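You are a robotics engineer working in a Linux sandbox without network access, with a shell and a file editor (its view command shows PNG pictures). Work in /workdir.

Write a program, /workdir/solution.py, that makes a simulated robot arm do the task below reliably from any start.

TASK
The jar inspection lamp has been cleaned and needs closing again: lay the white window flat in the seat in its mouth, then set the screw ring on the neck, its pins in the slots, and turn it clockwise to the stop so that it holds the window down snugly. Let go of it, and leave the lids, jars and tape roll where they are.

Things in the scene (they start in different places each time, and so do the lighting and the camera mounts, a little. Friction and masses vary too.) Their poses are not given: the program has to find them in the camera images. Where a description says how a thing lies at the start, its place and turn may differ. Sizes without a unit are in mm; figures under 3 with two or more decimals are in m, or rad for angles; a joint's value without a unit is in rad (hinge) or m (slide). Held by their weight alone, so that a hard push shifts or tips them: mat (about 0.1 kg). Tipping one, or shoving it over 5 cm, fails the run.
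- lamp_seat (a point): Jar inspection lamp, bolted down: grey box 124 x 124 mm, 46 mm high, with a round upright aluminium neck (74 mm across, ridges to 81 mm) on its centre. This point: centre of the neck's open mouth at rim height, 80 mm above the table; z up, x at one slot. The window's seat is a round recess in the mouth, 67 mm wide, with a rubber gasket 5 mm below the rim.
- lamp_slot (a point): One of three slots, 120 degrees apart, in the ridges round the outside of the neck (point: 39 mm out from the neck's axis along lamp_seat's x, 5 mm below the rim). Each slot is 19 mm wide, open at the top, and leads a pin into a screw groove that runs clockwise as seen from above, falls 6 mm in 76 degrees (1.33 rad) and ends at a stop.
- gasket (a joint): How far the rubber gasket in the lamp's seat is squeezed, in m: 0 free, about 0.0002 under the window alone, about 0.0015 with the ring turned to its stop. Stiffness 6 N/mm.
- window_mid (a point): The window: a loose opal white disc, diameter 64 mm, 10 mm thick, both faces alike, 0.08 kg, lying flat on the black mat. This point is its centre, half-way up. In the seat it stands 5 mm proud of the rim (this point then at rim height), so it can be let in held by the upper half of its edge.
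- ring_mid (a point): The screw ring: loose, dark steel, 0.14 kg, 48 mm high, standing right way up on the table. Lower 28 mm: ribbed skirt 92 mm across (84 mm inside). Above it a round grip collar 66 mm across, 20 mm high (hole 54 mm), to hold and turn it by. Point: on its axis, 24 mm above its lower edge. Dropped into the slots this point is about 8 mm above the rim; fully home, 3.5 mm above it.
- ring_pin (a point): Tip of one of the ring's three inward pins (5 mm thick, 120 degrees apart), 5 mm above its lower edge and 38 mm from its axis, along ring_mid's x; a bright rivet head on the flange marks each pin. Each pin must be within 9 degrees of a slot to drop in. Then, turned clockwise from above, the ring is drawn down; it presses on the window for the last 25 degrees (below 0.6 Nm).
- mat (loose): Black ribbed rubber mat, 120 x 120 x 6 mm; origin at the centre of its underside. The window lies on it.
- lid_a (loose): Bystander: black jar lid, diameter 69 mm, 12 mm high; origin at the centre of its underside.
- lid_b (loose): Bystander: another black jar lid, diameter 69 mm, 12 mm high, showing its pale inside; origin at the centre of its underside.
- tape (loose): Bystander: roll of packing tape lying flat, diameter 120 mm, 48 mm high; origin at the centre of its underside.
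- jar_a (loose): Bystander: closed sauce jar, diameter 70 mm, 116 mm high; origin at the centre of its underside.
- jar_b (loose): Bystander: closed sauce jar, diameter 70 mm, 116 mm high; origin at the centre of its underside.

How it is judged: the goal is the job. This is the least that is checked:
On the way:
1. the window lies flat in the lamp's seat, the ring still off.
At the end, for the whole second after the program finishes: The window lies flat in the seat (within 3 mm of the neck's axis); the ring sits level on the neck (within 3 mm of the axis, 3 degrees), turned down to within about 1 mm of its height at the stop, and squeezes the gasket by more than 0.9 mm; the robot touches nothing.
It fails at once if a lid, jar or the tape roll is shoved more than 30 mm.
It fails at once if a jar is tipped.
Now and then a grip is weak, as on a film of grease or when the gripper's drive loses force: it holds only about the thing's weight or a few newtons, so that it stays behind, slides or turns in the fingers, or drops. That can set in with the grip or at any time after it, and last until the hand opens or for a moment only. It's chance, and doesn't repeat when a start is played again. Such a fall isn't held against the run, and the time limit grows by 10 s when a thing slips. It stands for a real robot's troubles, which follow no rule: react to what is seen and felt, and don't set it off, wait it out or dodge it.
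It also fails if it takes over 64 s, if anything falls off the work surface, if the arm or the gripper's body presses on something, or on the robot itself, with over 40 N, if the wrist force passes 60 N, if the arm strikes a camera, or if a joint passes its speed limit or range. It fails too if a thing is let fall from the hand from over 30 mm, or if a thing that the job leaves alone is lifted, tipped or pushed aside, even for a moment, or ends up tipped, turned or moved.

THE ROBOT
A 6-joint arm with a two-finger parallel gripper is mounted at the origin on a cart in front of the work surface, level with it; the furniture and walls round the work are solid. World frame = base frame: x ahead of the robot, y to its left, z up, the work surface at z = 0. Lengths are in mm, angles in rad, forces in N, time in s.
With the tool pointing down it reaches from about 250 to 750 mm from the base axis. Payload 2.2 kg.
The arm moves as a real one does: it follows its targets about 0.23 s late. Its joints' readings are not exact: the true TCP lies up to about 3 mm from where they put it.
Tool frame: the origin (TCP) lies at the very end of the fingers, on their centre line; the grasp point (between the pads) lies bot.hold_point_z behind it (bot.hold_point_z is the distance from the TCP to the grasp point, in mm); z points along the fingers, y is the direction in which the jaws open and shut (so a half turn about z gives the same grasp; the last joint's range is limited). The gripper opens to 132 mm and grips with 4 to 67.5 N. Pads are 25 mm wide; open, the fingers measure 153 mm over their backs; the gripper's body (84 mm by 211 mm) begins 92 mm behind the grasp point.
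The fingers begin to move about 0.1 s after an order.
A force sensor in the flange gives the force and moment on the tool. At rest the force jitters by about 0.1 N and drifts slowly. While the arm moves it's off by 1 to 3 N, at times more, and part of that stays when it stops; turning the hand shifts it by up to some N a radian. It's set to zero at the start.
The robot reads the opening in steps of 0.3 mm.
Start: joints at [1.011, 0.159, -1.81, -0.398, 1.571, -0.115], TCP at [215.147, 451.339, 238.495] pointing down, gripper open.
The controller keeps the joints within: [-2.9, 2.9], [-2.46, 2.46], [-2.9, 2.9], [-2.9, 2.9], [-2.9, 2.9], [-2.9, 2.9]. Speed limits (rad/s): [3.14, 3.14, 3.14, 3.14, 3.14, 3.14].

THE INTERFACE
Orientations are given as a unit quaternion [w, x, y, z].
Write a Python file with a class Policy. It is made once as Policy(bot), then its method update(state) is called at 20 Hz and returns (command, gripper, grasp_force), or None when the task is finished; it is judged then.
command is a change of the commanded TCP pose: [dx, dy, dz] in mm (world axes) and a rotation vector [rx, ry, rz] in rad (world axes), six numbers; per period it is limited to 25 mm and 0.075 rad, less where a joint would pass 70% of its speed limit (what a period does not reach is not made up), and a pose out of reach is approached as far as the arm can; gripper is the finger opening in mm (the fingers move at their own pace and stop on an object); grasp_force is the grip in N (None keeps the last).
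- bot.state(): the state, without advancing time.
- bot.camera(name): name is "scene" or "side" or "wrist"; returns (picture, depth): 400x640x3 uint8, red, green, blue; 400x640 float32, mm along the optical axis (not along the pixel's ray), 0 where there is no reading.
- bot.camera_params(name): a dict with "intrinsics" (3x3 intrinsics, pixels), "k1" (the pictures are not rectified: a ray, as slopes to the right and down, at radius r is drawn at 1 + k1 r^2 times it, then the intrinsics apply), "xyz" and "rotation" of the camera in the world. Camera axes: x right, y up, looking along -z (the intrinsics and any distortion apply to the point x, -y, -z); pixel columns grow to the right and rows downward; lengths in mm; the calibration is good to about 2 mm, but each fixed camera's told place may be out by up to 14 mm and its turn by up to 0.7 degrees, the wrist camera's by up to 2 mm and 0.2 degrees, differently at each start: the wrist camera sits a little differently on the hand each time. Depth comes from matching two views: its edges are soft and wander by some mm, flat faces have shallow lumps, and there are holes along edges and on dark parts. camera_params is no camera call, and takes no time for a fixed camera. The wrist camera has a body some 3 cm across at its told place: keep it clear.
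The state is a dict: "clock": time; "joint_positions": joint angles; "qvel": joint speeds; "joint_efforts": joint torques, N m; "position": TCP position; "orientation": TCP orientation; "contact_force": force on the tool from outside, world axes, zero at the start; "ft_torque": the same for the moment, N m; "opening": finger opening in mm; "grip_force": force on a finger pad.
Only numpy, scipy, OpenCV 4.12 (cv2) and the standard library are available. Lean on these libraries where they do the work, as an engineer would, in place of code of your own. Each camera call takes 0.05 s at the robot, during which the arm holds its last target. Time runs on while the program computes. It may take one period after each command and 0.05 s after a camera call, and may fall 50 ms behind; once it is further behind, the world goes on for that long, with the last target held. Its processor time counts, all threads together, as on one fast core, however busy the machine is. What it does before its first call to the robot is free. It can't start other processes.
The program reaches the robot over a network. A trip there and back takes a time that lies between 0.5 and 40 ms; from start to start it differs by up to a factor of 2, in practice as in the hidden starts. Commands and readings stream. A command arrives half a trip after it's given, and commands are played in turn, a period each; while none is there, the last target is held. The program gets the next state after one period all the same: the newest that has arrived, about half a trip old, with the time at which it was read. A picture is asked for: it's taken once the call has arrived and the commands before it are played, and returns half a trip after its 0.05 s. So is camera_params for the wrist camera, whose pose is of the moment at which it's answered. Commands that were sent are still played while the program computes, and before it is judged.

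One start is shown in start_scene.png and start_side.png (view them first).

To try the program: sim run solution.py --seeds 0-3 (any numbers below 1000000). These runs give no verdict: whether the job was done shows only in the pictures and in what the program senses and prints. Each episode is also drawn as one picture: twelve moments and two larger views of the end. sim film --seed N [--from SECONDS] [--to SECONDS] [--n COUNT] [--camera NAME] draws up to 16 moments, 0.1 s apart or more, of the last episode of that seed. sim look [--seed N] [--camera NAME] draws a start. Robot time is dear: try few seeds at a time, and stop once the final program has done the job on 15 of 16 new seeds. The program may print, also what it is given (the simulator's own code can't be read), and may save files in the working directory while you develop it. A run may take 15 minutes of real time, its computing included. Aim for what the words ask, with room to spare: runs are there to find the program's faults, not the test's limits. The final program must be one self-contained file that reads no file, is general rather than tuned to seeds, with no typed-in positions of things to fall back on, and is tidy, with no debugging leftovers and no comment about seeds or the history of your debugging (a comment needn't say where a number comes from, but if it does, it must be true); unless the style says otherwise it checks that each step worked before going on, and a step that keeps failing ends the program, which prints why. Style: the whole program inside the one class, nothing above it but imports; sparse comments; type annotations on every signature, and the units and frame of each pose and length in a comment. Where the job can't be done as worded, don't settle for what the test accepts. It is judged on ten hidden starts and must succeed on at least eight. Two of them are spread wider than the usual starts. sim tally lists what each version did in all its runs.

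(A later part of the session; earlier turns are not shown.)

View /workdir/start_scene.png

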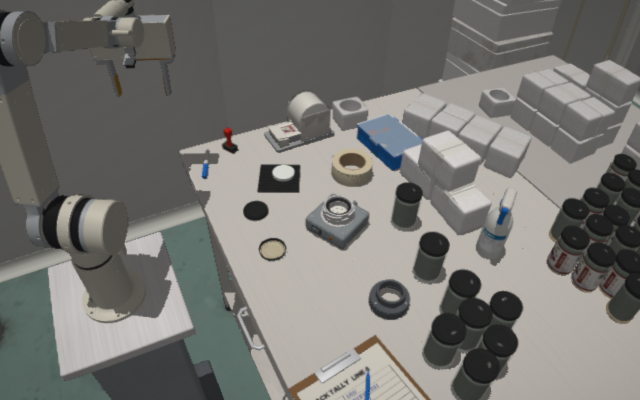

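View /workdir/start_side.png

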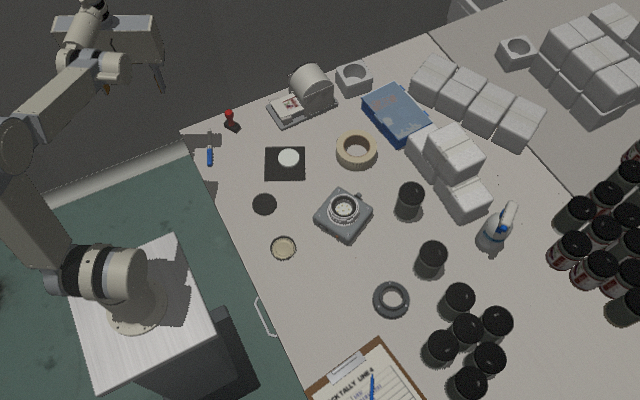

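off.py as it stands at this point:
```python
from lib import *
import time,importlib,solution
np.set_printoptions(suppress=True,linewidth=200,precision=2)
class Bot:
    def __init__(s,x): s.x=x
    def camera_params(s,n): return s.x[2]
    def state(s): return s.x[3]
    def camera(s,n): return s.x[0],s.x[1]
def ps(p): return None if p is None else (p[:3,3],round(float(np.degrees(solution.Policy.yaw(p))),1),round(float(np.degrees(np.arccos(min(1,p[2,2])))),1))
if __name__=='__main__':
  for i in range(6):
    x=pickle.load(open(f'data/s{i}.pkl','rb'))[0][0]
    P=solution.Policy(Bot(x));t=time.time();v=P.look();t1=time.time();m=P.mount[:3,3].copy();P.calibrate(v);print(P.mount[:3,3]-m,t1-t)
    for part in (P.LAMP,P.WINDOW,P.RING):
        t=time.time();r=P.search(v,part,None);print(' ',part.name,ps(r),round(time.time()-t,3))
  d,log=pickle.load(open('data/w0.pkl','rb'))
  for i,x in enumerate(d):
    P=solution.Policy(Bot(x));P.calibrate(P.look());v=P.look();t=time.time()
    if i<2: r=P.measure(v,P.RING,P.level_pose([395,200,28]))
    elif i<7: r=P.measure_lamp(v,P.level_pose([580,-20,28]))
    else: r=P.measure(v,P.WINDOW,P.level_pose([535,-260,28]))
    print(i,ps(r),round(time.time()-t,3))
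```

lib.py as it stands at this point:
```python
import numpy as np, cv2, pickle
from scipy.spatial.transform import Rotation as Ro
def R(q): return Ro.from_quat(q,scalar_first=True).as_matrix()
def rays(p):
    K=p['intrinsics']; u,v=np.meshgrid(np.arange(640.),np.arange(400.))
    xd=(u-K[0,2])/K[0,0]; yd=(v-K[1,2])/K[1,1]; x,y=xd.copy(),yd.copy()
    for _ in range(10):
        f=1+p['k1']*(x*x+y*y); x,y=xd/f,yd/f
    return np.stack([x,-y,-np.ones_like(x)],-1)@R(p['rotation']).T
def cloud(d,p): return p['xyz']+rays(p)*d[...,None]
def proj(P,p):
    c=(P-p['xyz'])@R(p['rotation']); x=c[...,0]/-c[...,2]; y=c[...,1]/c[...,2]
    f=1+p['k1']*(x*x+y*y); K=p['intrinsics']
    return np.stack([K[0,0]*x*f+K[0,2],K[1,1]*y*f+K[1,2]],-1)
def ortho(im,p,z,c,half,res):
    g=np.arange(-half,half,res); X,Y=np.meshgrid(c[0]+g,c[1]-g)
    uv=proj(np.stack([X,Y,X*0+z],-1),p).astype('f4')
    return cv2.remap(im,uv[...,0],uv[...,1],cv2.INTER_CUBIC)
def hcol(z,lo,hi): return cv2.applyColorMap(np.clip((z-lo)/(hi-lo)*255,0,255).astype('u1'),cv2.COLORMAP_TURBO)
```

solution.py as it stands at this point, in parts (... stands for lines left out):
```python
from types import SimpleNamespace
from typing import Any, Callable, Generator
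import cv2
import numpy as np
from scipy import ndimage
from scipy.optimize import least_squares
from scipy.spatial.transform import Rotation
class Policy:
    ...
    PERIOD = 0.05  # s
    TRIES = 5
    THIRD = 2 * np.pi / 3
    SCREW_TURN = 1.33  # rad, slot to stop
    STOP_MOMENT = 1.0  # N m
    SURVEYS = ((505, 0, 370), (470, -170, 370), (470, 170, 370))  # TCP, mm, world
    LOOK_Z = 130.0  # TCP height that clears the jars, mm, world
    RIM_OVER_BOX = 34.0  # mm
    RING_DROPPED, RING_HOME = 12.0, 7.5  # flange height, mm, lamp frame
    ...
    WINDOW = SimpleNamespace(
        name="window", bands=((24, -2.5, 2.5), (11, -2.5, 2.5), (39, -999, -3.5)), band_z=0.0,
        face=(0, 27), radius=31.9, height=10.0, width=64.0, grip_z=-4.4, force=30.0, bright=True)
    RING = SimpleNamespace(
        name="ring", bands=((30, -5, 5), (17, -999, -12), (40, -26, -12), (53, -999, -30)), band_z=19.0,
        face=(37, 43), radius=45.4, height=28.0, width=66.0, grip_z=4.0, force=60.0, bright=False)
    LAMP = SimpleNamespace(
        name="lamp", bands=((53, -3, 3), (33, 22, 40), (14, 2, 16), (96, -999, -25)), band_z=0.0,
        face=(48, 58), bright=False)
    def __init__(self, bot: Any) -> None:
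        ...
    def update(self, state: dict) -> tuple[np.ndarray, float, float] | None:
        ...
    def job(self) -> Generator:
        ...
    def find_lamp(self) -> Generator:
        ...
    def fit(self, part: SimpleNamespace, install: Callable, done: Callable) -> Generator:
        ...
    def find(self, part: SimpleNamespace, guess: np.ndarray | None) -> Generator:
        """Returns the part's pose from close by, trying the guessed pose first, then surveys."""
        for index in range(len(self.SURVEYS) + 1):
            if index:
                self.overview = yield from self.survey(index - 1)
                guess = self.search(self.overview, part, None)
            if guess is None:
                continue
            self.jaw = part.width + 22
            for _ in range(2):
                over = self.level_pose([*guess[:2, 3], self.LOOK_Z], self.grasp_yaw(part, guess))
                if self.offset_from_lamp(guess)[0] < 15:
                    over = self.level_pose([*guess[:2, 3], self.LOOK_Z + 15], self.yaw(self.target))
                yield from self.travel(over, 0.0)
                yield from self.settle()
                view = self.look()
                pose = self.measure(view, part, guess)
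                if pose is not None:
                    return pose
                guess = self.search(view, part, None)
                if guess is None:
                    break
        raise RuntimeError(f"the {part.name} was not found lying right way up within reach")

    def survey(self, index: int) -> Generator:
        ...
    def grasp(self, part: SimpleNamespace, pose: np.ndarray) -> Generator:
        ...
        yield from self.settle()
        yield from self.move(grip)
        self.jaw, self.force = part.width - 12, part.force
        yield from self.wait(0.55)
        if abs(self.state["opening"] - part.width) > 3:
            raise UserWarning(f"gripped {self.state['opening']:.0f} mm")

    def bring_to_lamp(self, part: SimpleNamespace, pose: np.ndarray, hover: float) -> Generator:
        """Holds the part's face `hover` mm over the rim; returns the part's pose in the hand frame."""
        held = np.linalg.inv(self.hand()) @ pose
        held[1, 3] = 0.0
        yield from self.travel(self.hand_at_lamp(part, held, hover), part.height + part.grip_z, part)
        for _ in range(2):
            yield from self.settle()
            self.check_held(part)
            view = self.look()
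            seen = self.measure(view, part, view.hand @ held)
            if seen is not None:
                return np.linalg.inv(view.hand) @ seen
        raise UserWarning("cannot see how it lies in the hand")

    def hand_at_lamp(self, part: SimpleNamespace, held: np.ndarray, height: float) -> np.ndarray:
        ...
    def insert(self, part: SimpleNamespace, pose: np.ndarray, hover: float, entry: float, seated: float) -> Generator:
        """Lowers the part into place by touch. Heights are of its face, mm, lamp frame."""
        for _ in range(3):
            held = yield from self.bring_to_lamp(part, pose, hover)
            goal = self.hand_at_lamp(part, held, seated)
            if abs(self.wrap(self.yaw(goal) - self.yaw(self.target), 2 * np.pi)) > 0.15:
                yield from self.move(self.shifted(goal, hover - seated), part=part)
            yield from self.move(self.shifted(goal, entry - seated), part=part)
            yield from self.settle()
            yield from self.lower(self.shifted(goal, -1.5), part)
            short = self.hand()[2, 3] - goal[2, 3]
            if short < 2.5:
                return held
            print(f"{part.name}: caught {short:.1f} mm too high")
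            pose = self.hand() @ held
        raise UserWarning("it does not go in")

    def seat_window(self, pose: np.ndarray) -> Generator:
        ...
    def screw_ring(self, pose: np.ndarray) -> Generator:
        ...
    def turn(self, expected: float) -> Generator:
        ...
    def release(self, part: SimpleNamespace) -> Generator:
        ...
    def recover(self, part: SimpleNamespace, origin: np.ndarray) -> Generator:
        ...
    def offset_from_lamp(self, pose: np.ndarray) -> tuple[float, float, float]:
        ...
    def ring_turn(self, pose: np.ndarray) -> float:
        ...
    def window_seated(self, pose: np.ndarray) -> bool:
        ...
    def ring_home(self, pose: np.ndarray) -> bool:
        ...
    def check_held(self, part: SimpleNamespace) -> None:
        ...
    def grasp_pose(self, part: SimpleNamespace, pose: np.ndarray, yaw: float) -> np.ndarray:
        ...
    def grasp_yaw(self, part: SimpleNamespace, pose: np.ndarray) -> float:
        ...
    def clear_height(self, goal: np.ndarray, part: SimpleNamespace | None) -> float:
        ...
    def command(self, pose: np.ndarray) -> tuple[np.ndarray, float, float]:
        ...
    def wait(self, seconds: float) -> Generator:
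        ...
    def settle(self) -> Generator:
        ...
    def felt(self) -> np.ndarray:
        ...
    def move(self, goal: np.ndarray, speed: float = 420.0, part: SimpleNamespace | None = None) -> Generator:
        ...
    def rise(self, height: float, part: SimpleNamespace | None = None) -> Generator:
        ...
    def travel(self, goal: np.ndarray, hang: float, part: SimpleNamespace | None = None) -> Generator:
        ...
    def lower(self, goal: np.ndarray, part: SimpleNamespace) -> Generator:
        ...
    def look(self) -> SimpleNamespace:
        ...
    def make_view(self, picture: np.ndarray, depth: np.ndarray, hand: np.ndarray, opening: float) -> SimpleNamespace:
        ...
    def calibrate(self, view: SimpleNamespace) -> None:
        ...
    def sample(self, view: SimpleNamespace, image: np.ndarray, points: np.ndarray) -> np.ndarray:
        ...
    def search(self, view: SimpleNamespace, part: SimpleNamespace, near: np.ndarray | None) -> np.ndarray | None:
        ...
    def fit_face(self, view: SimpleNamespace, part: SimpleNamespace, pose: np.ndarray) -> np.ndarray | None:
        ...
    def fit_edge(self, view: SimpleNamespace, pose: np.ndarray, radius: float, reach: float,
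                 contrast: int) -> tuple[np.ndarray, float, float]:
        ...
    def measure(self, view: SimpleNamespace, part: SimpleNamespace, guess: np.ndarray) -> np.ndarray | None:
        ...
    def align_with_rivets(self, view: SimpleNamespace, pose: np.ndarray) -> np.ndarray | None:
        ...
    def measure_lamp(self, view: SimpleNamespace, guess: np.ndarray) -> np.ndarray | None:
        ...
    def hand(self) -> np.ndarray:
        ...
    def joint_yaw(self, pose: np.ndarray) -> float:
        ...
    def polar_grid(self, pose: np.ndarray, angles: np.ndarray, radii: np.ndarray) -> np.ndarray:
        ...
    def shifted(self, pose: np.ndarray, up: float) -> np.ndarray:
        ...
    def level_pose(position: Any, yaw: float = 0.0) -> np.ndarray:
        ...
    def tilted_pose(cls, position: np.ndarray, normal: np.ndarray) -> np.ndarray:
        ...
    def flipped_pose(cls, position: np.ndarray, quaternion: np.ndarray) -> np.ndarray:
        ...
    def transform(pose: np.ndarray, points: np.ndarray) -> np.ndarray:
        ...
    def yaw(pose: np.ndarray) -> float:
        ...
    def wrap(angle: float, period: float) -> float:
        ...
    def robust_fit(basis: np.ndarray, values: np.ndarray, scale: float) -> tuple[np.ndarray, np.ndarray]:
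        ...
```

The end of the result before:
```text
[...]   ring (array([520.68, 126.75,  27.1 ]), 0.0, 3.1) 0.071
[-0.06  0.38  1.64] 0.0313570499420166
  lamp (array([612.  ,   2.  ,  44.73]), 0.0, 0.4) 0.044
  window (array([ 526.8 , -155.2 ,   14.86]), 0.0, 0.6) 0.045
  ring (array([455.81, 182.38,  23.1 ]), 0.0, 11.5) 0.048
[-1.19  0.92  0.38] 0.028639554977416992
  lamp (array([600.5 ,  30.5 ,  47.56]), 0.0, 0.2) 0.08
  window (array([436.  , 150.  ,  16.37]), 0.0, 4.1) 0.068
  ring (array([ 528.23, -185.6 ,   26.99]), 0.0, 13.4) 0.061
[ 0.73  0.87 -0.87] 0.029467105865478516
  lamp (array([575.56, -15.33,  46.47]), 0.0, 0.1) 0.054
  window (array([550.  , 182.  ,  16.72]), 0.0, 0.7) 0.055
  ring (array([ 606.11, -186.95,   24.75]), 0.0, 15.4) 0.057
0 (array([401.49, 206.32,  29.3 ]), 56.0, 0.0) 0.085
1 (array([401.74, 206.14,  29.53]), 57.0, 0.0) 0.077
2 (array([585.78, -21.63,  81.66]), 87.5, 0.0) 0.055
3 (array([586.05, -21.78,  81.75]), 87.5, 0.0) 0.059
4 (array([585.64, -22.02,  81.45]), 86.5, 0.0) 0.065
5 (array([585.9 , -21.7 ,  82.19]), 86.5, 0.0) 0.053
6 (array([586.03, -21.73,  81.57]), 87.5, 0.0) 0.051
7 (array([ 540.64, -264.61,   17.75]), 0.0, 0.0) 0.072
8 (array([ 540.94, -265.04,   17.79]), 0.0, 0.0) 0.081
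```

```bash
cd /workdir; sed -i 's/self.grasp_yaw(part, guess))/self.grasp_yaw(part, self.level_pose(guess[:3, 3])))/' solution.py
cat > tail.py <<'E'

import pickle as _pk, os as _os, time as _t
_Base = Policy
def _ps(p): return None if p is None else f"{p[:3,3].round(2)} yaw {np.degrees(_Base.yaw(p)):.1f} tilt {np.degrees(np.arccos(min(1,p[2,2]))):.1f}"
class _Spy:
    def __init__(s,b): s.b=b; s.pics=[]
    def camera_params(s,n): s.par=s.b.camera_params(n); s.s0=s.b.state(); return s.par
    def state(s): return s.b.state()
    def camera(s,n):
        r=s.b.camera(n); s.pics.append((*r,s.b.state())); return r
class Policy(_Base):
    def __init__(s,bot):
        np.set_printoptions(suppress=True,linewidth=200,precision=2)
        s.log=[]; s.calls=[]; s.tag=''; s.name=f"data/r{int(_t.time()*1000)%10**8}_{_os.urandom(2).hex()}.pkl"; s.F=globals().get('FAULT'); s.t0={}
        super().__init__(_Spy(bot))
    def say(s,*a): print(f"{s.state['clock']:.1f}",*a)
    def update(s,st):
        try: r=super().update(st)
        except Exception:
            s.dump(); raise
        s.log.append((st,s.target.copy(),s.tag))
        if r is None: s.dump()
        elif s.F: r=s.F(s,r)
        return r
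    def dump(s):
        print(s.name); _pk.dump(dict(log=s.log,pics=s.bot.pics,par=s.bot.par,s0=s.bot.s0,mount=s.mount,lamp=s.lamp,calls=s.calls),open(s.name,'wb'))
    def measure(s,v,part,g):
        s.sh=[]; r=super().measure(v,part,g); s.calls.append((len(s.bot.pics)-1,part.name,g,r))
        x='' if r is None else f"hand {_ps(np.linalg.inv(v.hand)@r)}" if s.tag=='bring_to_lamp' else f"lamp {np.array(s.offset_from_lamp(r))} turn {np.degrees(s.ring_turn(r)):.1f}" if s.offset_from_lamp(r)[0]<30 else _ps(r)
        s.say(part.name,x or None,np.array(s.sh).ravel()); return r
    def fit_edge(s,*a):
        r=super().fit_edge(*a); s.sh=getattr(s,'sh',[])+[r[1:]]; return r
    def measure_lamp(s,v,g):
        r=super().measure_lamp(v,g); s.calls.append((len(s.bot.pics)-1,'lamp',g,r)); s.say('lamp',_ps(r),np.array(s.sh[-1])); return r
def _wrap(n):
    def f(s,*a,**k):
        old=s.tag; s.tag=n; i=len(s.log); s.t0[n]=s.t0.get(n,0)+1
        try: r=yield from getattr(_Base,n)(s,*a,**k)
        finally: s.tag=old
        if n in('lower','turn'):
            F=np.array([l[0]['contact_force'] for l in s.log[i:]])-s.rest_force; M=np.array([l[0]['ft_torque'][2] for l in s.log[i:]])
            if n=='lower': s.say(n,'z-goal %.2f'%(s.hand()[2,3]-a[0][2,3]),'Fmax',abs(F).max(0))
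            else: s.say(n,'exp %.1f did %.1f'%(np.degrees(a[0]),np.degrees(s.wrap(s.yaw(s.log[i][1])-s.yaw(s.hand()),6.283))),'Fmax',abs(F).max(0),'M %.2f'%(M-M[0]).max(),s.felt_stop)
        return r
    setattr(Policy,n,f)
for _n in ['grasp','bring_to_lamp','lower','turn','release','find','recover']: _wrap(_n)
E
cat > dev.sh <<'E'
#!/bin/bash
cat solution.py tail.py $2 > dev.py; sim run dev.py --seeds $1
E
chmod +x dev.sh; ./dev.sh 0
```

```text
seed 0: ran (41.55 s, 0.7 s of it while the program computed)
  peaks (forces smoothed over 0.04 s; joint_speed as a share of its limit): {'wrist_N': 11.21, 'joint_speed': 0.44}
  printed:
    4.7 lamp [585.38 -21.55  81.21] yaw 87.5 tilt 0.0 [32.28  0.69]
    6.7 window [ 540.62 -264.71   17.84] yaw 0.0 tilt 0.0 [30.75  0.49 31.61  0.88 32.07  0.99]
    11.4 window hand [ 0.74 -0.08  4.31] yaw 2.1 tilt 0.0 [31.65  1.   31.58  1.   31.52  0.69]
    13.4 lower z-goal 0.89 Fmax [ 6.54  0.98 10.33]
    15.2 window lamp [2.16 5.4  0.  ] turn 87.5 [32.19  0.81 31.93  0.78 31.82  0.34]
    15.9 ring None []
    20.0 ring [401.23 206.49  29.31] yaw 56.0 tilt 0.0 [45.64  0.9  45.63  0.89 45.4   0.85]
    24.6 ring hand [ 0.65 -0.28 -9.25] yaw 23.6 tilt 0.0 [46.03  1.   45.83  0.98 45.76  0.87]
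    28.4 lower z-goal -0.08 Fmax [1.29 0.57 3.86]
    33.5 turn exp 76.3 did 91.7 Fmax [7.22 8.85 3.89] M 0.05 False
    35.2 ring lamp [0.86 8.33 0.  ] turn 73.5 [45.7   0.98 45.61  0.98 45.41  0.91]
    ring: not in place yet
    38.4 turn exp 2.7 did 4.3 Fmax [2.44 8.22 5.46] M 2.02 True
    40.2 ring lamp [0.93 8.01 0.  ] turn 77.5 [45.51  0.99 45.49  1.   45.39  0.91]
    The lamp is closed.
    data/r17436608_1885.pkl
seed 0 drawn, picture: /workdir/pics/film_20_0.png
1 run
```

View /workdir/pics/film_20_0.png

```bash
cd /workdir; cat > an.py <<'E'
from off import *
import sys
D=pickle.load(open(sys.argv[1],'rb'));t0,t1=map(float,sys.argv[2:4]);k=int(sys.argv[4]) if len(sys.argv)>4 else 1
Y=solution.Policy.yaw;L=D['lamp'][:3,3]
for s,T,tag in D['log'][::k]:
    if t0<=s['clock']<=t1:
        H=solution.Policy.flipped_pose(s['position'],s['orientation'])
        print(f"{s['clock']:.2f} {tag[:5]:5}",T[:3,3]-L,H[:3,3]-L,f"{np.degrees(Y(T)):.1f} {np.degrees(Y(H)):.1f}",s['contact_force'].round(1),s['ft_torque'],f"{s['opening']:.1f} {s['grip_force']:.1f}")
E
cat > pics.py <<'E'
from lib import *
import sys
D=pickle.load(open(sys.argv[1],'rb'))
I=[cv2.putText(cv2.resize(x[0][120:300,190:410,::-1],None,fx=2,fy=2,interpolation=2),f"{i} {x[2]['clock']:.1f}",(5,20),0,.7,(0,255,255),2) for i,x in enumerate(D['pics'])]
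while len(I)%4: I.append(I[0]*0)
cv2.imwrite('m.png',np.vstack([np.hstack(I[i:i+4]) for i in range(0,len(I),4)]))
E
f=data/r17436608_1885.pkl; python3 pics.py $f; python3 an.py $f 12.2 13.9; python3 an.py $f 18.5 34 4; python3 an.py $f 37.3 38.9
```

View /workdir/m.png

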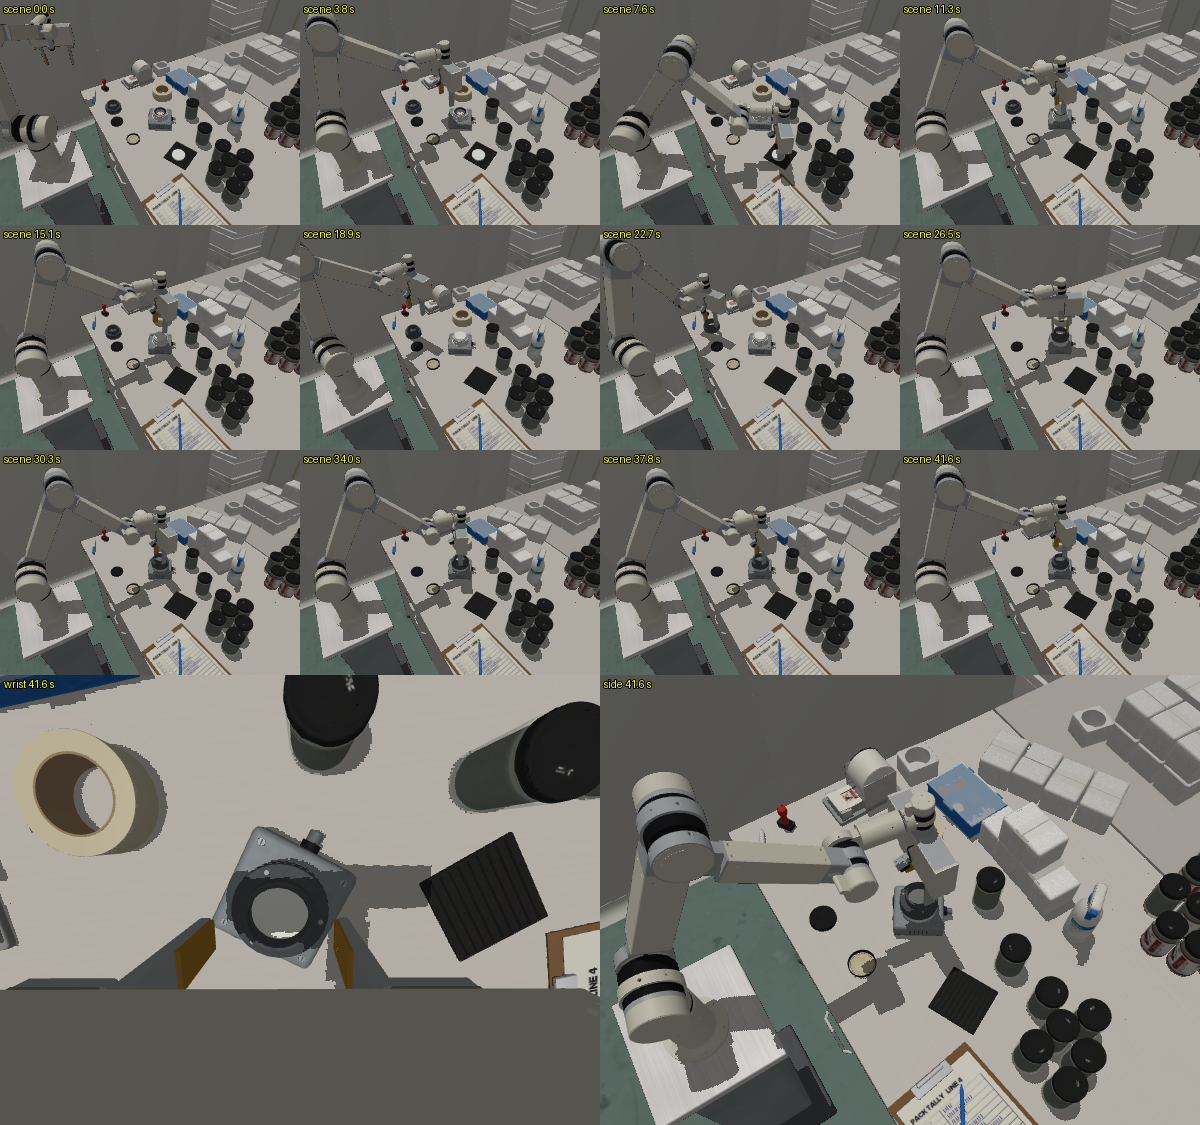

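```text
12.23 lower [-0.73  0.11  6.78] [-0.41  0.46  7.94] -2.1 -2.1 [ 6.4 -5.8 -0.8] [-0.21 -0.23 -0.07] 62.6 30.0
12.28 lower [-0.73  0.11  6.33] [-0.51  0.48  7.82] -2.1 -2.1 [ 6.4 -5.9 -0.9] [-0.22 -0.21 -0.08] 62.6 30.0
12.33 lower [-0.73  0.11  5.88] [-0.61  0.49  7.64] -2.1 -2.1 [ 6.5 -5.6 -0.4] [-0.21 -0.21 -0.07] 62.6 30.0
12.38 lower [-0.73  0.11  5.43] [-0.76  0.49  7.33] -2.1 -2.1 [ 6.1 -5.5 -0.6] [-0.22 -0.22 -0.07] 62.6 30.0
12.43 lower [-0.73  0.11  4.98] [-0.88  0.52  6.97] -2.1 -2.1 [ 6.  -5.7 -0.7] [-0.22 -0.21 -0.07] 62.6 30.0
12.48 lower [-0.73  0.11  4.53] [-0.97  0.52  6.54] -2.1 -2.1 [ 6.3 -5.7 -0.5] [-0.21 -0.24 -0.09] 62.6 30.0
12.53 lower [-0.73  0.11  4.08] [-1.03  0.53  6.11] -2.1 -2.1 [ 6.4 -5.4 -0.5] [-0.22 -0.22 -0.07] 62.6 30.0
12.58 lower [-0.73  0.11  3.63] [-1.09  0.53  5.65] -2.1 -2.1 [ 6.5 -5.7 -0.8] [-0.2  -0.22 -0.09] 62.6 30.0
12.63 lower [-0.73  0.11  3.18] [-1.07  0.53  5.26] -2.1 -2.1 [ 6.1 -5.6 -0.3] [-0.21 -0.22 -0.06] 62.6 30.0
12.68 lower [-0.73  0.11  2.73] [-1.09  0.54  4.8 ] -2.1 -2.1 [ 6.3 -5.9 -0.9] [-0.2  -0.22 -0.08] 62.6 30.0
12.73 lower [-0.73  0.11  2.28] [-1.09  0.55  4.35] -2.1 -2.1 [ 6.1 -5.9 -0.7] [-0.21 -0.22 -0.08] 62.6 30.0
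12.78 lower [-0.73  0.11  1.83] [-1.1   0.54  3.9 ] -2.1 -2.1 [ 6.2 -5.6 -0.5] [-0.21 -0.23 -0.08] 62.6 30.0
12.83 lower [-0.73  0.11  1.38] [-1.11  0.53  3.43] -2.1 -2.1 [ 6.3 -5.8 -0.5] [-0.22 -0.22 -0.08] 62.6 30.0
12.88 lower [-0.73  0.11  0.93] [-1.11  0.55  3.  ] -2.1 -2.1 [ 6.3 -5.7 -0.5] [-0.21 -0.22 -0.08] 62.6 30.0
12.93 lower [-0.73  0.11  0.48] [-1.1   0.56  2.54] -2.1 -2.1 [ 6.2 -5.9 -0.7] [-0.21 -0.23 -0.07] 62.6 30.0
12.98 lower [-0.73  0.11  0.03] [-1.15  0.44  2.07] -2.1 -2.1 [ 6.3 -6.2 -0.4] [-0.23 -0.23 -0.08] 62.6 30.0
13.03 lower [-0.73  0.11 -0.42] [-1.12  0.42  1.65] -2.1 -2.1 [ 6.4 -6.  -0.5] [-0.22 -0.22 -0.08] 62.6 30.0
13.08 lower [-0.73  0.11 -0.87] [-1.14  0.44  1.19] -2.1 -2.1 [ 6.6 -5.8 -0.2] [-0.2  -0.21 -0.08] 62.6 30.0
13.13 lower [-0.73  0.11 -1.31] [-1.08  0.46  0.84] -2.1 -2.1 [ 4.9 -5.7  1.9] [-0.16  0.06 -0.06] 62.6 30.0
13.18 lower [-0.73  0.11  0.6 ] [-0.95  0.43  0.6 ] -2.1 -2.1 [ 4.2 -5.5  3. ] [-0.13  0.26 -0.08] 62.6 30.0
13.23 lower [-0.73  0.11  0.6 ] [-0.83  0.41  0.36] -2.1 -2.1 [ 3.6 -5.5  4.2] [-0.11  0.44 -0.07] 62.6 30.0
13.28 lower [-0.73  0.11  0.6 ] [-0.73  0.42  0.11] -2.1 -2.1 [ 2.  -5.6  6.5] [-0.08  0.72 -0.08] 62.6 30.8
13.33 lower [-0.73  0.11  0.6 ] [-0.74  0.39  0.09] -2.1 -2.1 [-0.2 -5.   9.2] [-0.07  1.27 -0.17] 62.6 31.9
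13.38 lower [-0.73  0.11  0.6 ] [-0.73  0.41  0.12] -2.1 -2.1 [-0.1 -5.   9.3] [-0.09  1.27 -0.19] 62.6 32.1
13.43 relea [-0.73  0.11  0.6 ] [-0.73  0.4   0.08] -2.1 -2.1 [-0.4 -5.   9.7] [-0.08  1.28 -0.17] 62.6 32.2
13.48 relea [-0.73  0.11  0.6 ] [-0.72  0.42  0.11] -2.1 -2.1 [-0.3 -4.9  9.5] [-0.08  1.28 -0.18] 62.6 32.2
13.53 relea [-0.73  0.11  0.6 ] [-0.73  0.42  0.08] -2.1 -2.1 [-0.1 -5.   9.4] [-0.08  1.28 -0.17] 62.6 32.1
13.58 relea [-0.73  0.11  0.6 ] [-0.59  0.96  0.15] -2.1 -2.1 [6.7 1.1 4.7] [ 0.81 -0.28 -0.07] 65.7 1.5
13.63 relea [-0.73  0.11  0.6 ] [-0.83  0.48 -0.13] -2.1 -2.1 [ 5.9 -7.  -0.7] [-0.3  -0.19 -0.07] 74.3 0.0
13.68 relea [-0.73  0.11  0.6 ] [-0.75  0.5  -0.01] -2.1 -2.1 [ 6.5 -6.4  0.4] [-0.25 -0.22 -0.09] 78.0 0.0
13.73 relea [-0.73  0.11  0.6 ] [-0.74  0.54 -0.  ] -2.1 -2.1 [ 6.6 -5.8  0.7] [-0.21 -0.23 -0.08] 79.2 0.0
13.78 relea [-0.73  0.11  0.6 ] [-0.79  0.55 -0.07] -2.1 -2.1 [ 6.3 -5.6  0.1] [-0.2  -0.22 -0.07] 79.8 0.0
13.83 relea [-0.73  0.11  0.6 ] [-0.78  0.53 -0.07] -2.1 -2.1 [ 5.9 -6.  -0.2] [-0.21 -0.2  -0.08] 79.8 0.0
13.88 find  [-0.73  0.11  2.14] [-0.77  0.51 -0.05] -2.1 -2.1 [ 6.3 -6.2 -0.1] [-0.23 -0.2  -0.08] 79.8 0.0
18.50 find  [-151.48  161.73  126.21] [-112.75   91.59  209.35] 18.5 9.2 [ 5.1 -5.5  0. ] [-0.21 -0.2  -0.05] 88.1 0.0
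18.70 find  [-172.15  202.89   78.96] [-135.63  139.66  157.95] 24.0 15.5 [ 6.2 -4.2  0.2] [-0.14 -0.17 -0.06] 88.1 0.0
18.90 find  [-183.82  226.14   52.28] [-158.1   184.22  106.79] 27.0 21.5 [ 5.1 -2.2 -0.4] [-0.08 -0.16 -0.05] 88.1 0.0
19.10 find  [-185.34  229.17   48.79] [-175.04  215.11   70.94] 27.4 25.6 [ 4.  -2.2 -0.3] [-0.03 -0.12 -0.04] 88.1 0.0
19.30 find  [-185.34  229.17   48.79] [-182.15  227.14   56.31] 27.4 27.2 [ 3.5 -2.3  0.1] [-0.07 -0.12 -0.02] 88.1 0.0
19.50 find  [-185.34  229.17   48.79] [-184.27  229.01   51.19] 27.4 27.4 [ 4.4 -2.3  0.3] [-0.1  -0.15 -0.05] 88.1 0.0
19.70 find  [-185.34  229.17   48.79] [-184.9   229.21   49.65] 27.4 27.4 [ 4.6 -2.3  0.1] [-0.08 -0.16 -0.04] 88.1 0.0
19.90 grasp [-185.1   229.2    47.51] [-185.17  229.28   49.19] 27.4 27.4 [ 4.2 -2.2  0.4] [-0.08 -0.17 -0.03] 88.1 0.0
20.23 grasp [-184.22  228.12   25.86] [-184.89  229.47   48.16] 27.2 27.4 [ 4.1 -2.5  0.7] [-0.08 -0.15 -0.03] 83.2 0.0
20.43 grasp [-184.15  228.04    9.53] [-185.07  229.41   34.17] 27.2 27.4 [ 4.4 -2.2  0.2] [-0.08 -0.16 -0.04] 82.0 0.0
20.63 grasp [-184.15  228.04  -32.25] [-184.16  229.73   18.36] 27.2 27.4 [ 4.5 -3.   0.6] [-0.09 -0.15 -0.04] 82.0 0.0
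20.83 grasp [-184.15  228.04  -46.9 ] [-183.88  229.83  -14.3 ] 27.2 27.4 [ 4.1 -2.5  0.7] [-0.08 -0.16 -0.02] 82.0 0.0
21.03 grasp [-184.15  228.04  -46.9 ] [-185.71  229.16  -40.88] 27.2 27.4 [ 4.  -2.2 -0.7] [-0.09 -0.15 -0.03] 82.0 0.0
21.23 grasp [-184.15  228.04  -46.9 ] [-184.9   229.45  -45.83] 27.2 27.4 [ 4.7 -2.3  0.5] [-0.08 -0.14 -0.03] 82.0 0.0
21.43 grasp [-184.15  228.04  -46.9 ] [-184.72  229.37  -46.6 ] 27.2 27.4 [ 4.2 -2.2  0.4] [-0.07 -0.15 -0.03] 82.0 0.0
21.63 grasp [-184.15  228.04  -47.9 ] [-184.52  228.8   -46.99] 27.2 27.3 [ 4.3 -2.1  0.1] [-0.08 -0.14 -0.04] 82.0 0.0
21.83 grasp [-184.15  228.04  -47.9 ] [-183.76  227.36  -47.84] 27.2 27.1 [ 4.  -1.4  2.6] [ 0.05  0.   -0.03] 65.4 60.0
22.03 grasp [-184.15  228.04  -47.9 ] [-183.37  227.1   -47.87] 27.2 27.1 [ 3.4 -1.4  4.7] [ 0.13  0.09 -0.04] 65.4 60.0
22.23 bring [-184.15  228.04  -33.73] [-183.27  227.06  -47.84] 27.2 27.1 [ 2.8 -1.3  5.9] [ 0.13  0.16 -0.03] 65.4 60.0
22.43 bring [-184.15  228.04   13.02] [-187.6   225.19  -46.02] 27.2 27.1 [ 4.5 -1.5 -3.3] [-0.08 -0.16 -0.04] 65.4 60.0
22.63 bring [-184.15  228.04   47.24] [-188.63  224.85  -14.69] 27.2 27.1 [ 3.2 -3.2 -2.2] [-0.08 -0.19 -0.05] 65.7 22.6
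22.83 bring [-175.82  217.75   48.88] [-186.32  225.65   24.71] 28.6 27.1 [ 5.1 -1.7 -1.3] [-0.07 -0.16 -0.03] 65.7 19.7
23.03 bring [-141.82  175.73   48.88] [-181.96  220.05   40.11] 34.4 27.9 [ 2.6 -1.  -1.4] [ 0.02 -0.06 -0.03] 65.7 19.7
23.23 bring [-91.99 114.15  48.88] [-157.48  192.6    47.02] 42.9 32.1 [ 2.4 -0.1 -1. ] [ 0.05 -0.05 -0.03] 65.7 19.7
23.43 bring [-42.17  52.58  48.88] [-114.81  142.19   48.07] 51.4 39.2 [ 2.6 -0.2 -0.4] [-0.   -0.07 -0.02] 65.7 19.7
23.63 bring [-8.17 10.56 48.88] [-65.35  82.29  48.46] 57.1 47.3 [ 3.4  0.  -2.2] [-0.06 -0.11 -0.01] 65.7 19.7
23.83 bring [ 0.16  0.27 47.97] [-25.28  31.26  48.27] 58.6 53.9 [ 3.5 -0.9 -1.6] [-0.11 -0.14  0.  ] 65.7 19.7
24.03 bring [ 0.16  0.27 47.06] [-6.28  5.36 47.39] 58.6 57.1 [ 0.7 -0.6 -2. ] [-0.1  -0.09 -0.  ] 65.7 19.7
24.23 bring [ 0.16  0.27 47.06] [-1.46 -0.   46.48] 58.6 58.1 [ 1.1  0.1 -1.6] [-0.01 -0.03 -0.01] 65.7 19.7
24.43 bring [ 0.16  0.27 47.06] [-0.   -0.76 46.58] 58.6 58.4 [ 0.7 -0.2 -1.5] [-0.01 -0.01 -0.01] 65.7 19.7
24.77       [ 0.03 -0.84 44.05] [ 0.52 -1.02 46.6 ] 60.3 58.4 [ 0.1  0.3 -1.4] [ 0.   -0.01 -0.  ] 65.7 19.7
24.98       [-0.54 -0.46 39.25] [ 0.36 -0.98 45.6 ] 63.9 59.5 [ 0.4 -0.2 -1.5] [-0.01 -0.01 -0.01] 65.7 19.7
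25.18       [-0.54 -0.46 39.25] [ 1.79 -1.06 42.84] 63.9 62.6 [-0.1 -0.2 -1.4] [ 0.   -0.01 -0.  ] 65.7 19.7
25.38       [-0.54 -0.46 39.25] [ 0.22 -0.84 40.03] 63.9 63.6 [ 0.1  0.1 -1.3] [0.   0.01 0.  ] 65.7 19.7
25.57       [-0.54 -0.46 39.25] [-0.06 -0.77 39.58] 63.9 63.8 [ 0.2  0.1 -1.2] [0.   0.   0.01] 65.7 19.7
25.77 lower [-0.54 -0.46 37.72] [-0.18 -0.75 39.39] 63.9 63.9 [ 0.2  0.3 -1. ] [ 0.01 -0.01  0.01] 65.7 19.7
25.98 lower [-0.54 -0.46 35.92] [-0.57 -0.7  38.2 ] 63.9 63.9 [-0.3  0.1 -0.9] [-0.    0.02 -0.  ] 65.7 19.7
26.18 lower [-0.54 -0.46 34.12] [-0.67 -0.69 36.48] 63.9 63.9 [ 0.1  0.1 -1.5] [ 0.   -0.01 -0.  ] 65.7 19.7
26.38 lower [-0.54 -0.46 32.32] [-0.68 -0.68 34.7 ] 63.9 63.9 [ 0.2 -0.3 -1.3] [-0.    0.01 -0.  ] 65.7 19.7
26.57 lower [-0.54 -0.46 30.52] [-0.71 -0.9  32.89] 63.9 63.9 [ 0.  -0.1 -1.4] [0.   0.02 0.  ] 65.7 19.7
26.77 lower [-0.54 -0.46 28.72] [-0.71 -0.96 31.11] 63.9 63.9 [-0.2 -0.  -1.6] [-0.    0.   -0.01] 65.7 19.7
26.98 lower [-0.54 -0.46 26.92] [-0.69 -0.94 29.33] 63.9 63.9 [-0.2  0.1 -1.3] [ 0.02 -0.01 -0.  ] 65.7 19.7
27.18 lower [-0.54 -0.46 25.12] [-0.68 -0.95 27.53] 63.9 63.9 [ 0.1  0.2 -1.3] [ 0.01 -0.02 -0.  ] 65.7 19.7
27.38 lower [-0.54 -0.46 23.32] [-0.71 -0.38 25.67] 63.9 63.9 [ 0.1  0.2 -1.6] [ 0.02  0.01 -0.  ] 65.7 19.7
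27.57 lower [-0.54 -0.46 21.52] [-0.68 -0.01 23.92] 63.9 64.0 [-0.1  0.4 -1.2] [ 0.01  0.01 -0.01] 65.7 19.7
27.77 lower [-0.54 -0.46 19.72] [-0.64 -0.02 22.13] 63.9 64.0 [-0.1  0.  -1.4] [-0.02 -0.02 -0.01] 65.7 19.7
27.98 lower [-0.54 -0.46 19.25] [-0.02 -0.1  21.09] 63.9 64.0 [-1.2  0.4  2.1] [ 0.07  0.17 -0.  ] 65.7 19.7
28.18 lower [-0.54 -0.46 20.08] [-0.11 -0.17 19.9 ] 63.9 64.0 [0.3 0.1 2.1] [ 0.01 -0.11 -0.02] 65.7 19.7
28.38 turn  [-0.54 -0.46 20.04] [-0.21 -0.16 19.67] 63.3 64.0 [ 0.4 -0.   2.2] [-0.01 -0.08 -0.02] 65.7 19.7
28.57 turn  [-0.57 -0.42 19.82] [-0.24 -0.16 19.65] 59.6 63.8 [0.5 0.2 2. ] [0.03 0.03 0.02] 65.7 19.7
28.77 turn  [-0.62 -0.34 19.38] [-0.28 -0.12 19.6 ] 52.2 61.2 [-0.1  0.4  0.1] [0.03 0.01 0.  ] 65.7 19.7
28.98 turn  [-0.67 -0.24 18.84] [-0.78 -0.1  19.18] 43.0 55.4 [ 2.4  0.3 -0.6] [-0.07 -0.19 -0.  ] 65.7 19.7
29.18 turn  [-0.7  -0.13 18.29] [-0.84 -0.07 19.12] 33.8 47.1 [ 3.2 -1.5 -1. ] [-0.12 -0.19 -0.02] 65.7 19.7
29.38 turn  [-0.71 -0.02 17.75] [-1.48 -0.02 18.35] 24.6 38.1 [ 2.9 -1.9 -0.2] [-0.13 -0.17 -0.02] 65.7 19.7
29.57 turn  [-0.7   0.09 17.2 ] [-1.55 -0.06 17.84] 15.5 29.0 [ 5.5 -3.1  0.5] [-0.37 -0.6  -0.  ] 65.7 19.7
29.77 turn  [-0.68  0.2  16.67] [-1.37 -0.07 17.48] 6.4 19.8 [ 5.4 -3.2  1.6] [-0.31 -0.37 -0.02] 65.7 19.7
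29.98 turn  [-0.65  0.28 16.29] [-1.43 -0.01 16.93] 0.1 10.7 [ 6.2 -3.3  1.6] [-0.15 -0.24 -0.05] 65.7 19.7
30.18 turn  [-0.63  0.32 16.07] [-1.49  0.02 16.47] -3.7 3.3 [ 6.7 -5.3  2.7] [-0.2  -0.29 -0.04] 65.7 19.7
30.38 turn  [-0.62  0.34 15.94] [-1.37  0.01 16.25] -5.8 -1.6 [ 6.9 -5.5  1.3] [-0.2  -0.3  -0.04] 65.7 19.7
30.57 turn  [-0.61  0.36 15.84] [-1.06 -0.03 16.05] -7.6 -4.6 [ 6.2 -6.6  1.7] [-0.16 -0.21 -0.02] 65.7 19.7
30.77 turn  [-0.6   0.37 15.74] [-1.07  0.38 15.58] -9.3 -6.7 [ 6.4 -6.7  1.9] [-0.37 -0.27 -0.02] 65.7 19.7
30.98 turn  [-0.59  0.39 15.63] [-0.95  0.71 15.43] -11.0 -8.4 [ 6.4 -7.2  1.8] [-0.29 -0.34 -0.01] 65.7 19.7
31.18 turn  [-0.57  0.39 15.55] [-0.92  0.71 15.3 ] -12.7 -10.2 [ 6.8 -7.   1.2] [-0.29 -0.31  0.  ] 65.7 19.7
31.38 turn  [-0.56  0.38 15.55] [-0.94  0.73 15.16] -14.4 -11.9 [ 6.4 -7.7  0.7] [-0.34 -0.24  0.01] 65.7 19.7
31.57 turn  [-0.55  0.35 15.55] [-0.95  0.72 15.11] -16.2 -13.6 [ 6.  -7.8  0.6] [-0.28 -0.22 -0.  ] 65.7 19.7
31.77 turn  [-0.53  0.29 15.55] [-0.96  0.78 15.08] -17.9 -15.3 [ 6.4 -8.1  0.5] [-0.37 -0.2  -0.03] 65.7 19.7
31.98 turn  [-0.52  0.22 15.55] [-0.95  0.85 15.09] -19.6 -17.0 [ 6.1 -8.5  0.3] [-0.39 -0.2  -0.04] 65.7 19.7
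32.17 turn  [-0.5   0.14 15.55] [-0.86  0.85 15.14] -21.3 -18.8 [ 5.9 -8.7 -0. ] [-0.38 -0.18 -0.07] 65.7 19.7
32.38 turn  [-0.49  0.03 15.55] [-0.76  0.85 15.22] -23.0 -20.5 [ 6.1 -8.5  0.4] [-0.33 -0.21 -0.07] 65.7 19.7
32.58 turn  [-0.47 -0.06 15.55] [-0.78  0.9  15.2 ] -24.8 -22.2 [ 6.3 -8.9  0.4] [-0.34 -0.22 -0.07] 65.7 19.7
32.77 turn  [-0.46 -0.18 15.55] [-0.77  0.95 15.21] -26.5 -23.9 [ 6.4 -8.5  1. ] [-0.23 -0.24 -0.04] 65.7 19.7
32.98 turn  [-0.44 -0.28 15.55] [-0.75  0.94 15.2 ] -28.2 -25.6 [ 6.3 -8.3  0.5] [-0.17 -0.28 -0.  ] 65.7 19.7
33.17 turn  [-0.43 -0.37 15.55] [-0.76  0.97 15.21] -29.9 -27.3 [ 7.  -8.6  0.4] [-0.18 -0.3   0.  ] 65.7 19.7
33.38 turn  [-0.76  0.94 15.22] [-0.74  0.98 15.21] -27.7 -28.6 [ 6.9 -8.3  0.3] [-0.12 -0.33 -0.01] 65.7 19.7
33.58 relea [-0.76  0.94 15.22] [-0.76  0.96 15.2 ] -27.7 -28.1 [ 6.8 -8.6  0.1] [-0.22 -0.29 -0.13] 65.7 19.7
33.77 relea [-0.76  0.94 15.22] [-0.78  0.91 15.18] -27.7 -27.8 [ 6.5 -9.3  0.1] [-0.33 -0.21 -0.1 ] 81.4 0.0
33.98 find  [-0.76  0.94 20.9 ] [-0.5   0.88 15.37] -27.7 -27.7 [ 6.1 -9.6  0.2] [-0.34 -0.22 -0.11] 82.0 0.0
37.34 grasp [ 0.79  0.34 12.33] [ 0.86  0.56 12.44] -2.1 -2.0 [ 3.8 -8.1  4.6] [-0.76  0.37 -0.08] 65.4 60.0
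37.39 grasp [ 0.79  0.34 12.33] [ 0.91  0.56 12.46] -2.1 -2.0 [ 3.6 -8.4  4.6] [-0.76  0.37 -0.07] 65.4 60.0
37.44 turn  [ 0.8   0.33 12.32] [ 0.93  0.57 12.44] -2.5 -2.0 [ 3.7 -8.1  5.1] [-0.74  0.38 -0.09] 65.4 60.0
37.49 turn  [ 0.8   0.33 12.31] [ 0.96  0.55 12.43] -2.9 -2.0 [ 3.6 -8.4  5.2] [-0.75  0.37 -0.08] 65.4 60.0
37.54 turn  [ 0.8   0.32 12.31] [ 0.96  0.59 12.43] -3.4 -2.0 [ 3.9 -8.3  5.5] [-0.74  0.38 -0.08] 65.4 60.0
37.59 turn  [ 0.8   0.32 12.31] [ 0.96  0.56 12.38] -3.8 -2.0 [ 3.9 -8.3  5.9] [-0.75  0.36 -0.07] 65.4 60.0
37.64 turn  [ 0.81  0.31 12.31] [ 1.01  0.58 12.41] -4.2 -2.1 [ 4.1 -8.4  5.5] [-0.8   0.27 -0.04] 65.4 60.0
37.69 turn  [ 0.81  0.3  12.29] [ 1.1   0.52 12.43] -4.7 -2.3 [ 5.2 -8.8  4.8] [-0.88  0.    0.01] 65.4 60.0
37.74 turn  [ 0.81  0.3  12.29] [ 1.19  0.51 12.46] -5.1 -2.7 [ 5.8 -9.1  4.8] [-0.95 -0.18  0.05] 65.4 60.0
37.79 turn  [ 0.81  0.29 12.29] [ 1.21  0.49 12.42] -5.5 -3.0 [ 6.2 -9.2  4.6] [-1.01 -0.23  0.03] 65.4 60.0
37.84 turn  [ 0.82  0.29 12.29] [ 1.18  0.48 12.36] -5.9 -3.4 [ 6.5 -9.4  4.6] [-1.06 -0.29  0.04] 65.4 60.0
37.89 turn  [ 0.82  0.28 12.3 ] [ 1.19  0.46 12.37] -6.4 -3.8 [ 6.5 -9.6  4.8] [-1.1  -0.23  0.04] 65.4 60.0
37.94 turn  [ 0.82  0.27 12.31] [ 1.17  0.48 12.32] -6.8 -4.3 [ 6.2 -9.5  4.8] [-1.09 -0.21  0.04] 65.4 60.0
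37.99 turn  [ 0.82  0.27 12.31] [ 1.15  0.47 12.29] -7.2 -4.7 [ 6.1 -9.4  4.1] [-1.08 -0.12  0.05] 65.4 60.0
38.04 turn  [ 0.82  0.26 12.31] [ 1.14  0.46 12.27] -7.7 -5.1 [ 4.8 -9.7  4.6] [-1.16  0.1   0.16] 65.4 60.0
38.09 turn  [ 0.83  0.26 12.31] [ 1.13  0.41 12.26] -8.1 -5.5 [  5.3 -11.    4.5] [-1.41  0.04  0.47] 65.4 60.0
38.14 turn  [ 0.83  0.25 12.31] [ 1.11  0.33 12.24] -8.5 -5.9 [  5.5 -11.9   3.9] [-1.61 -0.08  0.78] 65.4 60.0
38.19 turn  [ 1.12  0.15 12.25] [ 1.12  0.15 12.25] -6.2 -6.2 [  6.4 -13.2   3.7] [-1.84 -0.18  1.06] 65.4 60.0
38.24 turn  [ 1.12  0.15 12.25] [ 1.1   0.04 12.23] -6.2 -6.6 [  6.3 -14.1   4. ] [-2.   -0.19  1.57] 65.4 60.0
38.29 turn  [ 1.12  0.15 12.25] [ 1.08 -0.05 12.21] -6.2 -6.9 [  6.4 -13.4   3.5] [-2.04 -0.18  1.94] 65.4 60.0
38.34 turn  [ 1.12  0.15 12.25] [ 1.08 -0.07 12.2 ] -6.2 -6.9 [  6.2 -13.6   4.3] [-1.96 -0.1   1.79] 65.4 60.0
38.39 turn  [ 1.12  0.15 12.25] [ 1.06 -0.05 12.17] -6.2 -6.9 [  6.1 -13.2   4.6] [-1.92 -0.08  1.78] 65.4 60.0
38.44 relea [ 1.12  0.15 12.25] [ 1.08 -0.07 12.17] -6.2 -6.8 [  6.1 -12.8   5.1] [-1.83 -0.04  1.42] 65.4 60.0
38.49 relea [ 1.12  0.15 12.25] [ 1.06 -0.08 12.15] -6.2 -6.7 [  5.8 -12.5   5.3] [-1.79 -0.01  1.18] 65.4 60.0
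38.54 relea [ 1.12  0.15 12.25] [ 1.07 -0.05 12.15] -6.2 -6.6 [  5.9 -12.5   5.1] [-1.76 -0.02  1.03] 65.4 60.0
38.59 relea [ 1.12  0.15 12.25] [ 0.97  0.41 11.97] -6.2 -6.6 [ 5.8 -7.   0.1] [-0.29 -0.16 -0.08] 68.5 0.0
38.64 relea [ 1.12  0.15 12.25] [ 0.51  0.53 11.3 ] -6.2 -6.6 [ 6.3 -6.9 -0.1] [-0.31 -0.23 -0.09] 76.8 0.0
38.69 relea [ 1.12  0.15 12.25] [ 0.17  0.6  10.85] -6.2 -6.5 [ 6.5 -7.  -0.3] [-0.28 -0.21 -0.07] 80.1 0.0
38.74 relea [ 1.12  0.15 12.25] [ 0.17  0.66 10.81] -6.2 -6.4 [ 6.3 -6.1  0.3] [-0.23 -0.24 -0.08] 81.4 0.0
38.79 relea [ 1.12  0.15 12.25] [ 0.17  0.68 10.8 ] -6.2 -6.4 [ 6.5 -6.3  0.2] [-0.2  -0.22 -0.09] 81.7 0.0
38.84 relea [ 1.12  0.15 12.25] [ 0.14  0.66 10.79] -6.2 -6.3 [ 6.3 -6.2  0.1] [-0.22 -0.23 -0.08] 82.0 0.0
38.89 find  [ 1.12  0.15 13.81] [ 0.16  0.66 10.8 ] -6.2 -6.3 [ 6.5 -6.7  0.2] [-0.24 -0.23 -0.08] 82.0 0.0
```

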